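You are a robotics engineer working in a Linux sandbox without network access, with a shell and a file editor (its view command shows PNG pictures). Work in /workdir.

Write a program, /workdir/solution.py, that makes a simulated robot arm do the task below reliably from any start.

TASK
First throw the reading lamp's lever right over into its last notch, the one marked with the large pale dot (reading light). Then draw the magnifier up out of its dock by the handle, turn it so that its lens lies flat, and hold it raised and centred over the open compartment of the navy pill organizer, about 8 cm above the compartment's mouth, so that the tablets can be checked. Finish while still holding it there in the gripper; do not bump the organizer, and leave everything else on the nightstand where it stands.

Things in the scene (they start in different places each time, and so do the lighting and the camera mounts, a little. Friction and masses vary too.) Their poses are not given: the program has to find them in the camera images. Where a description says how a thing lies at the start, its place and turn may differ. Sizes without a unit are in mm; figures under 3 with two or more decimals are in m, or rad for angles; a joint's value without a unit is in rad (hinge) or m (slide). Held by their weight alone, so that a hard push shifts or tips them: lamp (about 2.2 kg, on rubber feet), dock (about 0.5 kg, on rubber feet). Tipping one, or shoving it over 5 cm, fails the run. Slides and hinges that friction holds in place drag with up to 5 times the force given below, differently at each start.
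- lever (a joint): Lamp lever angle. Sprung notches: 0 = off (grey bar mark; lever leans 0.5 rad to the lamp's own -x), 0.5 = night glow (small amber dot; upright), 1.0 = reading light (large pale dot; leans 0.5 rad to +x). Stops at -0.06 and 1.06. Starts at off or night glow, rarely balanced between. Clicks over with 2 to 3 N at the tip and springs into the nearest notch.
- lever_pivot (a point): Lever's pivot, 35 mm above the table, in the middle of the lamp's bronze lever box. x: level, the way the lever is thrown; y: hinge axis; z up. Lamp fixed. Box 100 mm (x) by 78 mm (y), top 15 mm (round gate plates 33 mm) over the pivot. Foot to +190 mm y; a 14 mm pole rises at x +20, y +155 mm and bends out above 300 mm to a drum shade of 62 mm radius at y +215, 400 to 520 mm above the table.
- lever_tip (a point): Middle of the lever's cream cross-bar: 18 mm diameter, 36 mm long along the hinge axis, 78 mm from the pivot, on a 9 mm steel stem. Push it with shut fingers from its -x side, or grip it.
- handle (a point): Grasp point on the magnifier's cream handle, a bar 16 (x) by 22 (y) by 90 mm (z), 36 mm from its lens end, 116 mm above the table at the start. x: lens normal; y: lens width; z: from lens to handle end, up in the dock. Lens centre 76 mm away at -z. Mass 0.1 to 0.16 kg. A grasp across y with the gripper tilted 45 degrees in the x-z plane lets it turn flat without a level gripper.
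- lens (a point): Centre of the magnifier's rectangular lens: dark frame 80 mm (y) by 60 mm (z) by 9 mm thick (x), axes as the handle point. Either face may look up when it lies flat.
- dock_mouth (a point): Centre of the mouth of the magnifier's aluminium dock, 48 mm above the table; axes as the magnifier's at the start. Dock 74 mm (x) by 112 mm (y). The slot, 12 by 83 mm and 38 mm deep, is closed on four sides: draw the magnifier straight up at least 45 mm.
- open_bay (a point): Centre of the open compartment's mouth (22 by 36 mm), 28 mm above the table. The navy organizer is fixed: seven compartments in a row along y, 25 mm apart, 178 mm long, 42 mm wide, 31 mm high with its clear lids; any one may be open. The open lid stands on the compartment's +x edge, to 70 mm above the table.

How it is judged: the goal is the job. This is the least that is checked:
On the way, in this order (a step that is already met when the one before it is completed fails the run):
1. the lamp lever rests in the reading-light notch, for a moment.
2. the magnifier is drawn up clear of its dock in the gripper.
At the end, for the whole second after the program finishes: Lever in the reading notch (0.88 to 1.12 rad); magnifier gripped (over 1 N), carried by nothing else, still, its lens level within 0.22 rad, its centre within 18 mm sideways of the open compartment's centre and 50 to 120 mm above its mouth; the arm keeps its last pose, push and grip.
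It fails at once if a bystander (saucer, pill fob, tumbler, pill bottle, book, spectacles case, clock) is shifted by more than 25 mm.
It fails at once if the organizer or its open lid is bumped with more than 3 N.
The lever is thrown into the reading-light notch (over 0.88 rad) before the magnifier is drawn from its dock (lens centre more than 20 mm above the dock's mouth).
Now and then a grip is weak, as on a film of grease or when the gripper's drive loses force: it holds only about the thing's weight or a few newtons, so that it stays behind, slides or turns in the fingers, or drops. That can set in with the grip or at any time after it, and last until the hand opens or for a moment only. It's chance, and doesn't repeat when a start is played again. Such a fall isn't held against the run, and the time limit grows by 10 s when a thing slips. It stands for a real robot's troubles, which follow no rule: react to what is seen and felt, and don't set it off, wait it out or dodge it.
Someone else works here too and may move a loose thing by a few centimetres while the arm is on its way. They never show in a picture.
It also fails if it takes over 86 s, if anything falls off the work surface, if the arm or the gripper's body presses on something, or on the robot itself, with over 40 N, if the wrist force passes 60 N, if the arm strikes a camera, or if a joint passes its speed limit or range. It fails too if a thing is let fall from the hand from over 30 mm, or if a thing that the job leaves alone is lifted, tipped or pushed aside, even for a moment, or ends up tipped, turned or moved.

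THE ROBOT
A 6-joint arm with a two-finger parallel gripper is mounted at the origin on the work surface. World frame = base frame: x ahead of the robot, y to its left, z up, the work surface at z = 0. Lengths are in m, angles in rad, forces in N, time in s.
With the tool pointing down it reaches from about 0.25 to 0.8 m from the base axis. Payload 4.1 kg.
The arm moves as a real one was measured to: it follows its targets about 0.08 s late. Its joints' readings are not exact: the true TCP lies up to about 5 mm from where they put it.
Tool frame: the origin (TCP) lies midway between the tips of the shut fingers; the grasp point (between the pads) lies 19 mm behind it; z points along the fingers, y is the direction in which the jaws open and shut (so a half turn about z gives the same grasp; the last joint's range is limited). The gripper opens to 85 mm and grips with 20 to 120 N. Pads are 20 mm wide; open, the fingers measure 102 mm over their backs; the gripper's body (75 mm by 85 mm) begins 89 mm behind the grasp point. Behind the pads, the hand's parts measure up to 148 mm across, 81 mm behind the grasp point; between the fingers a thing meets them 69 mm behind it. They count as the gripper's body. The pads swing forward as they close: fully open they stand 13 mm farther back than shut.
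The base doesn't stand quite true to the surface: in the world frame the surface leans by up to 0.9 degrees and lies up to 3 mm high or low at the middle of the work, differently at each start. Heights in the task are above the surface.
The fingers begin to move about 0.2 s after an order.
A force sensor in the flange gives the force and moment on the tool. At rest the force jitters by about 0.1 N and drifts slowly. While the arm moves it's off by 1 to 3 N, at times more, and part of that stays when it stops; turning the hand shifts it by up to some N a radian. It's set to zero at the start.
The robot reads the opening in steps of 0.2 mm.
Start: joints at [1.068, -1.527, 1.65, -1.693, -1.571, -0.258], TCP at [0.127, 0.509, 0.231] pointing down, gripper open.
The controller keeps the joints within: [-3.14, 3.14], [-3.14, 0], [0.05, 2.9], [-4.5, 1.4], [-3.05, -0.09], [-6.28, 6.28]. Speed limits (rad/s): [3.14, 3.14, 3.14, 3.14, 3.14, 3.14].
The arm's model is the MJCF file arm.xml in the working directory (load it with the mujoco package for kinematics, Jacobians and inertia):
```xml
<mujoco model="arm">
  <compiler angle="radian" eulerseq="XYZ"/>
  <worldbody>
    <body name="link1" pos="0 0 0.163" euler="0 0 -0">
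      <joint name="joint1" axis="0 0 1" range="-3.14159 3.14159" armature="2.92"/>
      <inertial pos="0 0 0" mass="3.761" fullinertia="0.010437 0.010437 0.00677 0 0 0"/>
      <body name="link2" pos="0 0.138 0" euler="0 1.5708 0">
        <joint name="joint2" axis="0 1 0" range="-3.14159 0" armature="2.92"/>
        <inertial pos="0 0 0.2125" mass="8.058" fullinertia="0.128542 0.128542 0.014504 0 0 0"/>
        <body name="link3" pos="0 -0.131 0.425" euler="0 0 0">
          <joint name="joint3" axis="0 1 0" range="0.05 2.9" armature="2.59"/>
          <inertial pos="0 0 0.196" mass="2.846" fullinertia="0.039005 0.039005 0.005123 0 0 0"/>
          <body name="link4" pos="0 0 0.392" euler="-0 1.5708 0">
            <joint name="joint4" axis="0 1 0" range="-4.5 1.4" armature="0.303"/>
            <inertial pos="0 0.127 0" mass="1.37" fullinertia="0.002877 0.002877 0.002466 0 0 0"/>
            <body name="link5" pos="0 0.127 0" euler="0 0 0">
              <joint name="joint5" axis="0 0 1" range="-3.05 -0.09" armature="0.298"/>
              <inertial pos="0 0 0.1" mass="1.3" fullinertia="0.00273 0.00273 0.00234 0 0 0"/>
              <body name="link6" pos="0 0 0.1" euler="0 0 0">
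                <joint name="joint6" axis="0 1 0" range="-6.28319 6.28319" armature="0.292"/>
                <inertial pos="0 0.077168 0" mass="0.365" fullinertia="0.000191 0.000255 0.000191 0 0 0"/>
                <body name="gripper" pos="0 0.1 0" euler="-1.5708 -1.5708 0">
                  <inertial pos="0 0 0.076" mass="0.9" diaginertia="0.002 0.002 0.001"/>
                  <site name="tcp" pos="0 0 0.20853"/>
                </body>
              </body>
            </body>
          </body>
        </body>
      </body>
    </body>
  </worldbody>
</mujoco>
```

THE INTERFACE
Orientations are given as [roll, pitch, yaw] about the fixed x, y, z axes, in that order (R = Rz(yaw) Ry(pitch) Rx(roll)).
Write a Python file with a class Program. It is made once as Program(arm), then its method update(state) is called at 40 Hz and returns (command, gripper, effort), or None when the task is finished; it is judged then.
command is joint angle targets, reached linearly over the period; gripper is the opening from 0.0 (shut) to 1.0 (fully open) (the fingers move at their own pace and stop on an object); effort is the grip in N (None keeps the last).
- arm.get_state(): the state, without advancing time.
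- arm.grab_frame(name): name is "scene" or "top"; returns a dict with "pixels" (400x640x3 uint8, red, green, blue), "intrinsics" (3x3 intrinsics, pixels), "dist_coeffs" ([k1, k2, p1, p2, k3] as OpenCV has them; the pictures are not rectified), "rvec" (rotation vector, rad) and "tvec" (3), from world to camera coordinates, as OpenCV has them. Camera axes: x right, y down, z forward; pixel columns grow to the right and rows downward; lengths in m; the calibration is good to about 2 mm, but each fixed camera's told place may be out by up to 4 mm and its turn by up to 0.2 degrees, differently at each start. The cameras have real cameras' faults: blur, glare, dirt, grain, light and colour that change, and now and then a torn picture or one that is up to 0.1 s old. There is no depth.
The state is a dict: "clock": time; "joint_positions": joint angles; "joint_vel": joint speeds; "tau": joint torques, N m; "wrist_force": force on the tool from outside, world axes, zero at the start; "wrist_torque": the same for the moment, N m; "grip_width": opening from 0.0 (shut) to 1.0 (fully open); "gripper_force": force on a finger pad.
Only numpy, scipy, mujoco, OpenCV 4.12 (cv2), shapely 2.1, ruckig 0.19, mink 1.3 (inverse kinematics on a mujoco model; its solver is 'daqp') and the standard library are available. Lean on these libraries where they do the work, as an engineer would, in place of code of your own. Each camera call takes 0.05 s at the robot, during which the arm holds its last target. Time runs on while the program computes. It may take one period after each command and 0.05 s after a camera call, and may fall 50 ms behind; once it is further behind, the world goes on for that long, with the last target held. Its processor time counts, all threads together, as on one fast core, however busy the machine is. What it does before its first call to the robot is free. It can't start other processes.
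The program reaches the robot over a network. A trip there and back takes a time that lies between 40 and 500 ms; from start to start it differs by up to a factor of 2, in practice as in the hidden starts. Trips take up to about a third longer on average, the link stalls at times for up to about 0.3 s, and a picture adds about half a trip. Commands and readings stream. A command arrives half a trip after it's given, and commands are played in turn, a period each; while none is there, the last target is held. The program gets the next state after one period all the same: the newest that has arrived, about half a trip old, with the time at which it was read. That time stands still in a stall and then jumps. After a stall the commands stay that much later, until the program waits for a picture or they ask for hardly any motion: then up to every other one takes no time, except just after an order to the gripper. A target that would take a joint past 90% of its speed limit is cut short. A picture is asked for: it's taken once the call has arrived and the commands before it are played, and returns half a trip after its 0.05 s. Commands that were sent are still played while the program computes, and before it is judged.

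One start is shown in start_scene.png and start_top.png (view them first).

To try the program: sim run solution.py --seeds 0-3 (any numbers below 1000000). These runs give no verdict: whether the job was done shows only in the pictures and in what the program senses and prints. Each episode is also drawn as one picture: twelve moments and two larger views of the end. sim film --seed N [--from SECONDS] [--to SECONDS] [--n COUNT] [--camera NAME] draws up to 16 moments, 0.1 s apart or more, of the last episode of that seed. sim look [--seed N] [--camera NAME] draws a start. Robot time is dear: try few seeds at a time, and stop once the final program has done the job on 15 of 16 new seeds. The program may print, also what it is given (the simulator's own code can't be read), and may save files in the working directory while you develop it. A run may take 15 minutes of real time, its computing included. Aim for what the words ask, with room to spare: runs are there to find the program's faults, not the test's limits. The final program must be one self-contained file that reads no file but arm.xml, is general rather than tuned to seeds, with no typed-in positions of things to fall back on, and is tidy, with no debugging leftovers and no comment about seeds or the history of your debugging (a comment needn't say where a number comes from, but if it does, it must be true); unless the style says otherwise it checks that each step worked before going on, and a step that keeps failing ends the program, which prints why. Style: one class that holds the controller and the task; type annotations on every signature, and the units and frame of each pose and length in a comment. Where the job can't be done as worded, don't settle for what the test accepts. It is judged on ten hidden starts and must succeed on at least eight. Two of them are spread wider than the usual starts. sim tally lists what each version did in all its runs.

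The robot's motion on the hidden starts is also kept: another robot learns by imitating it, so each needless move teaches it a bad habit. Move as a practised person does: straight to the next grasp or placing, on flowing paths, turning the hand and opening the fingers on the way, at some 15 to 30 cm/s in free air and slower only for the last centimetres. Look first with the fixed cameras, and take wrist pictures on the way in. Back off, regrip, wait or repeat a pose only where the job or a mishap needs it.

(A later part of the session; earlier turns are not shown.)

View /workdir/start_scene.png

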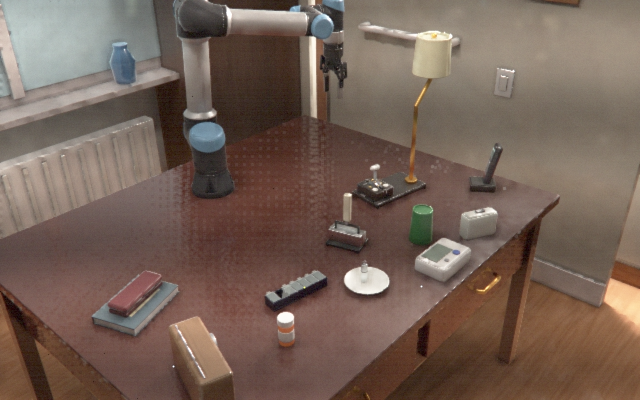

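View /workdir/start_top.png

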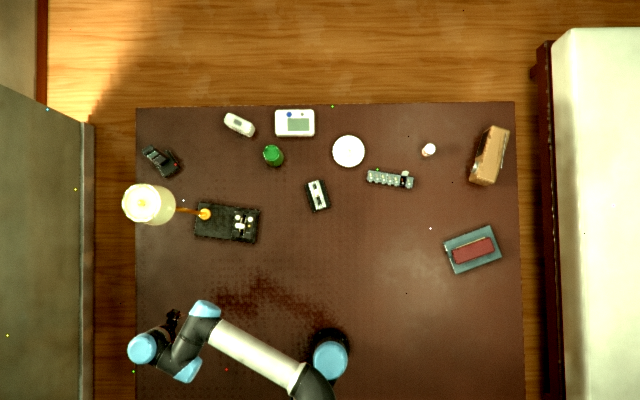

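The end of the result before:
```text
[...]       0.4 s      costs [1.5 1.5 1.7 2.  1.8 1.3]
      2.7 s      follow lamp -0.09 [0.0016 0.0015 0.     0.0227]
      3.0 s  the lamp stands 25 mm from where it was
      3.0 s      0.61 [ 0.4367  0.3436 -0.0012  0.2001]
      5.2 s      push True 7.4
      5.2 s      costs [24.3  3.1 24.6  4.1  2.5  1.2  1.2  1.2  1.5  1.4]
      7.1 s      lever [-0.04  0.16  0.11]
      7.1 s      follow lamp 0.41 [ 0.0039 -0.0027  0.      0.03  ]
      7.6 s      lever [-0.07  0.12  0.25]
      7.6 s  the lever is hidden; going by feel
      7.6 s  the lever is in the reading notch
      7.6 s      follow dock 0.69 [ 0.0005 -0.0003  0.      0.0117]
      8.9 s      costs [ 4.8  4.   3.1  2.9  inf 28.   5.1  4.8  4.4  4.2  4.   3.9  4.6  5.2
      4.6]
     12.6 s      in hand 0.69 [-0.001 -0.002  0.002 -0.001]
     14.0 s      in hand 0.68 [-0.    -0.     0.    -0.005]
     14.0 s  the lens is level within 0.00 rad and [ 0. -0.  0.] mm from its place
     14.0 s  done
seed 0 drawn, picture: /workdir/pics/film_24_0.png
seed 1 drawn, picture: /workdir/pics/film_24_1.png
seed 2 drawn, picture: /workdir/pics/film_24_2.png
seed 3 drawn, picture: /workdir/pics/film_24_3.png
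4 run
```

```bash
cd /workdir/dev; cat > push.py <<'E'
from common import *
from p_head import *
import sys
m=mujoco.MjModel.from_xml_path('../arm.xml'); c=mink.Configuration(m)
def fk(q): c.update(q); return c.get_transform_frame_to_world('tcp','site').as_matrix()
for s in sys.argv[1:]:
    d=pickle.load(open(f'/workdir/data/r{s}.pkl','rb')); L=d['log']
    lamp=[x for x in d['shots'] if x['state']['clock']>5.5]; lamp=lamp[0]['lamp'] if lamp else np.array([0.5738,0.4441,0.0071,0.1874])
    F=standing(lamp); print(s); k=0
    for l in L:
        p=np.linalg.inv(F)@fk(l['joint_positions'])[:,3]
        if abs(p[1])<.02 and -.066<p[0] and p[2]<.115:
            k+=1
            if k%2: print('  %.2f x %.1f z %.1f  Fx(M) %.1f F'%(l['clock'],p[0]*1e3,p[2]*1e3,l['wrist_torque']@F[:3,1]/.2),(l['wrist_force']@F[:3,:3]).round(1))
E
python push.py 0 1 2 3; cd ..; sim film --seed 2 --from 4.6 --to 7.2 --n 8
```

```text
0
  5.52 x -64.3 z 109.5  Fx(M) -0.0 F [-0.4 -0.2 -0.5]
  5.56 x -64.3 z 109.5  Fx(M) -0.1 F [-0.2 -0.  -0.5]
  5.62 x -64.3 z 109.5  Fx(M) 0.0 F [-0.4  0.  -0.3]
  5.67 x -64.3 z 109.5  Fx(M) -0.0 F [-0.3 -0.  -0.3]
  5.72 x -64.3 z 109.5  Fx(M) -0.0 F [-0.4  0.2 -0.8]
  5.77 x -64.2 z 109.5  Fx(M) 0.1 F [-0.4 -0.  -0.6]
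  5.82 x -63.7 z 109.3  Fx(M) 0.4 F [-0.7  0.2 -0.2]
  5.87 x -62.1 z 108.9  Fx(M) 0.5 F [-0.5 -0.1  0.3]
  5.92 x -59.2 z 108.0  Fx(M) 0.4 F [-0.1 -0.3  0.5]
  5.97 x -54.8 z 106.8  Fx(M) 0.4 F [0.3 0.3 1.4]
  6.01 x -50.5 z 105.5  Fx(M) 0.2 F [-0.5  1.1  0.4]
  6.07 x -44.1 z 103.5  Fx(M) -0.2 F [-0.1  1.   0.4]
  6.12 x -38.8 z 101.9  Fx(M) -0.3 F [-0.1  0.4 -0.2]
  6.17 x -34.2 z 100.5  Fx(M) -0.4 F [-0.  -0.2  0.4]
  6.22 x -30.3 z 99.5  Fx(M) -0.2 F [ 0.5 -1.3  0.1]
  6.26 x -27.3 z 98.8  Fx(M) -0.1 F [-0.6 -0.6 -0.2]
  6.32 x -23.3 z 98.1  Fx(M) 0.0 F [-0.7 -0.4  0.5]
  6.37 x -19.9 z 97.7  Fx(M) 2.4 F [-1.9 -0.3  1.6]
  6.42 x -16.4 z 97.3  Fx(M) 3.0 F [-3.3 -0.1  1.6]
  6.47 x -13.1 z 96.8  Fx(M) 5.6 F [-4.7 -0.6  4.4]
  6.52 x -9.7 z 96.4  Fx(M) 2.5 F [-2.6 -0.4  1.7]
  6.57 x -6.1 z 96.0  Fx(M) 5.0 F [-4.2 -1.   3.2]
  6.62 x -2.6 z 95.5  Fx(M) 2.3 F [-2.2  1.   1.5]
  6.67 x 0.9 z 94.9  Fx(M) 1.7 F [-0.4  0.4  1.2]
  6.71 x 3.7 z 94.4  Fx(M) 2.4 F [-1.1  0.8  0.4]
  6.77 x 7.7 z 93.7  Fx(M) 1.8 F [-1.5  0.  -1.2]
  6.82 x 11.0 z 93.3  Fx(M) -0.0 F [ 0.2 -0.1 -0.5]
  6.87 x 13.7 z 92.8  Fx(M) 2.8 F [-1.9  0.6 -0.5]
  6.92 x 15.1 z 92.4  Fx(M) 2.6 F [-2.2  0.3 -0.4]
  6.97 x 15.8 z 92.3  Fx(M) 2.8 F [-2.1  0.1 -0.6]
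  7.02 x 15.9 z 92.3  Fx(M) 2.8 F [-2.2  0.2 -0.8]
  7.07 x 15.9 z 92.6  Fx(M) 1.6 F [-1.5  0.1 -0.6]
  7.12 x 15.7 z 93.6  Fx(M) -0.2 F [-0.3  0.6 -0.4]
  7.17 x 15.2 z 95.9  Fx(M) -0.2 F [ 0.3  1.1 -0. ]
  7.22 x 14.4 z 99.9  Fx(M) -0.3 F [ 0.   0.8 -1.7]
  7.27 x 13.1 z 105.5  Fx(M) -0.2 F [-0.3  0.8 -1.3]
  7.32 x 11.7 z 112.4  Fx(M) -0.2 F [ 0.8  0.6 -0.8]
1
  4.03 x -65.8 z 83.0  Fx(M) -0.0 F [-0.8  1.1 -1. ]
  4.08 x -62.6 z 83.7  Fx(M) 0.0 F [ 0.3  1.6 -0.9]
  4.12 x -59.5 z 85.1  Fx(M) 0.0 F [ 0.4  0.5 -0.4]
  4.17 x -56.4 z 86.7  Fx(M) -0.0 F [ 0.6  0.9 -0. ]
  4.22 x -53.3 z 88.5  Fx(M) -0.0 F [ 0.7  0.5 -1. ]
  4.28 x -50.2 z 90.1  Fx(M) -0.1 F [ 1.   1.1 -0.3]
  4.33 x -47.3 z 91.7  Fx(M) 4.0 F [-2.5  0.8 -0.2]
  4.38 x -44.5 z 93.2  Fx(M) 7.7 F [-4.6  0.6 -1.1]
  4.42 x -41.3 z 94.8  Fx(M) 5.0 F [-3.  -0.9 -0.7]
  4.47 x -38.0 z 96.3  Fx(M) 2.9 F [-1.7  0.1  0.5]
  4.53 x -34.6 z 97.5  Fx(M) 3.7 F [-1.1 -0.3  2.7]
  4.58 x -31.2 z 98.4  Fx(M) 1.5 F [0.4 0.7 2.2]
  4.62 x -27.7 z 99.0  Fx(M) 0.9 F [0.6 1.  0.6]
  4.67 x -24.2 z 99.4  Fx(M) -0.0 F [ 0.6  0.2 -0.4]
  4.72 x -20.7 z 100.0  Fx(M) -0.0 F [0.7 0.9 0.2]
  4.78 x -17.3 z 100.4  Fx(M) 1.4 F [-0.4  0.8  0.4]
  4.83 x -13.9 z 100.8  Fx(M) 1.4 F [-0.3  1.1  0.5]
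  4.88 x -10.4 z 101.0  Fx(M) 3.7 F [-1.7  0.2  3.8]
  4.92 x -7.0 z 100.6  Fx(M) 2.7 F [-1.9  0.8  1.7]
  4.97 x -3.8 z 99.8  Fx(M) 6.4 F [-4.2  0.1  5.6]
  5.03 x -0.5 z 98.6  Fx(M) 3.6 F [-2.1  0.6  3. ]
  5.08 x 2.8 z 97.5  Fx(M) 1.6 F [-1.4  1.3  1. ]
  5.12 x 6.1 z 96.3  Fx(M) 1.2 F [0.2 0.4 1.9]
  5.27 x 14.3 z 93.3  Fx(M) -0.4 F [ 1.1  1.4 -0.6]
  5.32 x 15.6 z 92.7  Fx(M) -0.4 F [0.7 1.  0.5]
  5.37 x 16.1 z 92.5  Fx(M) 0.3 F [0.3 1.  0.5]
  5.42 x 16.2 z 92.5  Fx(M) 0.3 F [0.4 0.9 0.3]
  5.47 x 16.2 z 92.5  Fx(M) 0.3 F [0.  1.  0.4]
  5.52 x 16.2 z 92.5  Fx(M) 0.2 F [0.4 0.7 0.5]
  5.57 x 16.1 z 92.9  Fx(M) -0.1 F [1.1 1.3 0.3]
  5.62 x 15.7 z 94.0  Fx(M) -0.2 F [ 0.2  1.3 -0.7]
  5.67 x 15.1 z 96.5  Fx(M) -0.2 F [ 1.   0.5 -1.4]
  5.72 x 14.2 z 100.7  Fx(M) -0.2 F [ 0.3  0.8 -2.3]
  5.77 x 12.9 z 106.6  Fx(M) -0.1 F [ 0.9  1.2 -1.3]
  5.82 x 11.5 z 113.6  Fx(M) -0.1 F [ 0.3  1.1 -1.6]
2
  5.12 x -65.7 z 82.8  Fx(M) -0.1 F [-0.1 -0.6 -0.9]
  5.17 x -62.6 z 83.6  Fx(M) -0.1 F [-0.2  0.  -0.8]
  5.22 x -59.4 z 85.1  Fx(M) -0.0 F [-0.2  0.2 -0.7]
  5.28 x -56.4 z 86.8  Fx(M) 2.8 F [-1.7  0.3  0.6]
  5.33 x -53.5 z 88.5  Fx(M) 6.5 F [-4.3 -0.2  2. ]
  5.38 x -50.6 z 90.0  Fx(M) 7.1 F [-5.5  0.2 -2.4]
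  5.42 x -47.5 z 91.5  Fx(M) 3.9 F [-2.9  0.9 -2.5]
  5.47 x -44.5 z 93.0  Fx(M) 4.3 F [-3.  -0.5 -3.2]
  5.53 x -41.4 z 94.6  Fx(M) 4.3 F [-4.3  0.3 -2.9]
  5.58 x -38.2 z 96.0  Fx(M) 4.3 F [-3.6  0.8 -2.3]
  5.62 x -34.9 z 97.1  Fx(M) 4.5 F [-3.3 -0.2 -2.2]
  5.67 x -31.5 z 97.9  Fx(M) 4.4 F [-2.8 -0.7 -2.8]
  5.72 x -28.1 z 98.4  Fx(M) 4.3 F [-2.5 -0.8 -1.9]
  5.78 x -24.6 z 98.9  Fx(M) 4.3 F [-3.  -0.8 -1.8]
  5.83 x -21.1 z 99.4  Fx(M) 4.3 F [-3.  -0.3 -2.4]
  5.88 x -17.7 z 99.9  Fx(M) 4.3 F [-3.  -1.2 -2.3]
  5.92 x -14.2 z 100.3  Fx(M) 4.3 F [-4.  -0.9 -2. ]
  5.97 x -10.8 z 100.4  Fx(M) 4.3 F [-3.3  0.  -2.3]
  6.03 x -7.4 z 100.1  Fx(M) 7.4 F [-4.9 -0.4  2.1]
  6.08 x -4.1 z 99.5  Fx(M) 13.6 F [-10.1  -1.4  10.6]
  6.12 x -0.8 z 98.8  Fx(M) 11.5 F [-7.9 -0.8  8. ]
  6.17 x 2.5 z 97.8  Fx(M) 12.3 F [-8.2 -0.1  8.4]
  6.29 x 10.1 z 95.1  Fx(M) 12.9 F [-8.7 -1.3  9.3]
  6.34 x 12.8 z 94.2  Fx(M) 10.4 F [-6.8  0.1  6.8]
  6.39 x 14.5 z 93.5  Fx(M) 11.5 F [-8.  -0.6  6.6]
  6.44 x 15.2 z 93.2  Fx(M) 12.9 F [-9.1 -0.5  9.9]
  6.49 x 15.4 z 93.3  Fx(M) 12.3 F [-9.1 -0.8  9.3]
  6.54 x 15.5 z 93.3  Fx(M) 12.3 F [-8.9 -1.   8.7]
  6.59 x 15.4 z 93.4  Fx(M) 11.4 F [-8.5 -0.7  7.3]
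  6.64 x 15.1 z 93.7  Fx(M) 8.4 F [-6.5 -0.2  2.1]
  6.69 x 14.7 z 94.8  Fx(M) 2.7 F [-1.7  0.6 -3.7]
  6.74 x 14.1 z 97.5  Fx(M) 1.2 F [ 0.8  0.3 -2.5]
  6.79 x 13.3 z 102.5  Fx(M) -0.1 F [ 1.6  0.8 -1.5]
  6.84 x 12.0 z 108.9  Fx(M) -0.1 F [ 1.6  0.2 -0.5]
3
  4.00 x -65.2 z 83.0  Fx(M) 0.1 F [-0.6 -0.2 -0.6]
  4.05 x -62.3 z 83.8  Fx(M) 0.1 F [-1.5 -0.  -0.5]
  4.10 x -59.2 z 85.3  Fx(M) 0.1 F [-1.1  0.1 -0.1]
  4.15 x -56.1 z 86.9  Fx(M) 0.1 F [-0.5 -0.2 -1.3]
  4.20 x -53.0 z 88.6  Fx(M) 3.3 F [-2.   0.1 -1.1]
  4.26 x -49.6 z 90.5  Fx(M) 5.0 F [-4.  -0.5  2.5]
  4.31 x -46.5 z 92.2  Fx(M) 7.1 F [-5.7 -0.9  1.9]
  4.36 x -43.5 z 93.8  Fx(M) 3.1 F [-3.  -1.5 -0.3]
  4.40 x -40.8 z 95.1  Fx(M) 2.5 F [-2.5 -0.4 -0.7]
  4.46 x -37.0 z 96.7  Fx(M) 1.7 F [-2.9  0.4 -0.4]
  4.51 x -33.6 z 97.7  Fx(M) 1.8 F [-2.3 -0.2  0.5]
  4.56 x -30.1 z 98.5  Fx(M) 0.6 F [-1.4  0.6 -0.5]
  4.61 x -26.7 z 99.0  Fx(M) 0.1 F [-0.6  0.4 -0.3]
  4.66 x -23.2 z 99.5  Fx(M) 1.4 F [-1.8  0.6 -0.4]
  4.71 x -19.8 z 100.0  Fx(M) 1.9 F [-1.8  0.3  0.4]
  4.76 x -16.3 z 100.5  Fx(M) 2.6 F [-2.9  0.5 -0.6]
  4.81 x -13.0 z 100.8  Fx(M) 4.8 F [-4.1  0.4  0.5]
  4.85 x -10.3 z 100.8  Fx(M) 4.9 F [-5.1  0.5  0.9]
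  4.91 x -6.2 z 100.3  Fx(M) 4.8 F [-4.5  0.8  2.4]
  4.96 x -2.9 z 99.4  Fx(M) 3.9 F [-3.8  0.2  1.7]
  5.01 x 0.5 z 98.3  Fx(M) 0.9 F [-1.2 -0.3  0.2]
  5.06 x 3.7 z 97.0  Fx(M) 1.0 F [-1.   0.1  0.4]
  5.10 x 6.6 z 96.0  Fx(M) 0.6 F [-1.4 -0.9  0.3]
  5.16 x 10.3 z 94.7  Fx(M) -0.1 F [-0.5 -0.3 -0.8]
  5.21 x 13.1 z 93.7  Fx(M) 0.9 F [-1.7 -0.  -0.5]
  5.25 x 14.7 z 93.1  Fx(M) 1.1 F [-1.3 -0.1  0.1]
  5.31 x 15.8 z 92.6  Fx(M) 1.0 F [-1.1  0.2 -0.1]
  5.36 x 16.1 z 92.5  Fx(M) 1.2 F [-1.5  0.3  0.1]
  5.41 x 16.1 z 92.6  Fx(M) 1.2 F [-1.5  0.2 -0.5]
  5.45 x 15.9 z 93.0  Fx(M) 0.2 F [-0.6  0.2 -0.7]
  5.51 x 15.5 z 94.7  Fx(M) -0.1 F [-0.5  0.  -2.2]
  5.55 x 14.9 z 97.1  Fx(M) -0.1 F [ 0.4 -0.4 -2.4]
  5.60 x 13.9 z 101.7  Fx(M) -0.1 F [-0.1  0.  -1.9]
  5.66 x 12.4 z 108.9  Fx(M) -0.0 F [-0.6  0.2 -0.9]
picture: /workdir/pics/part_0_2.png
```

View /workdir/pics/part_0_2.png

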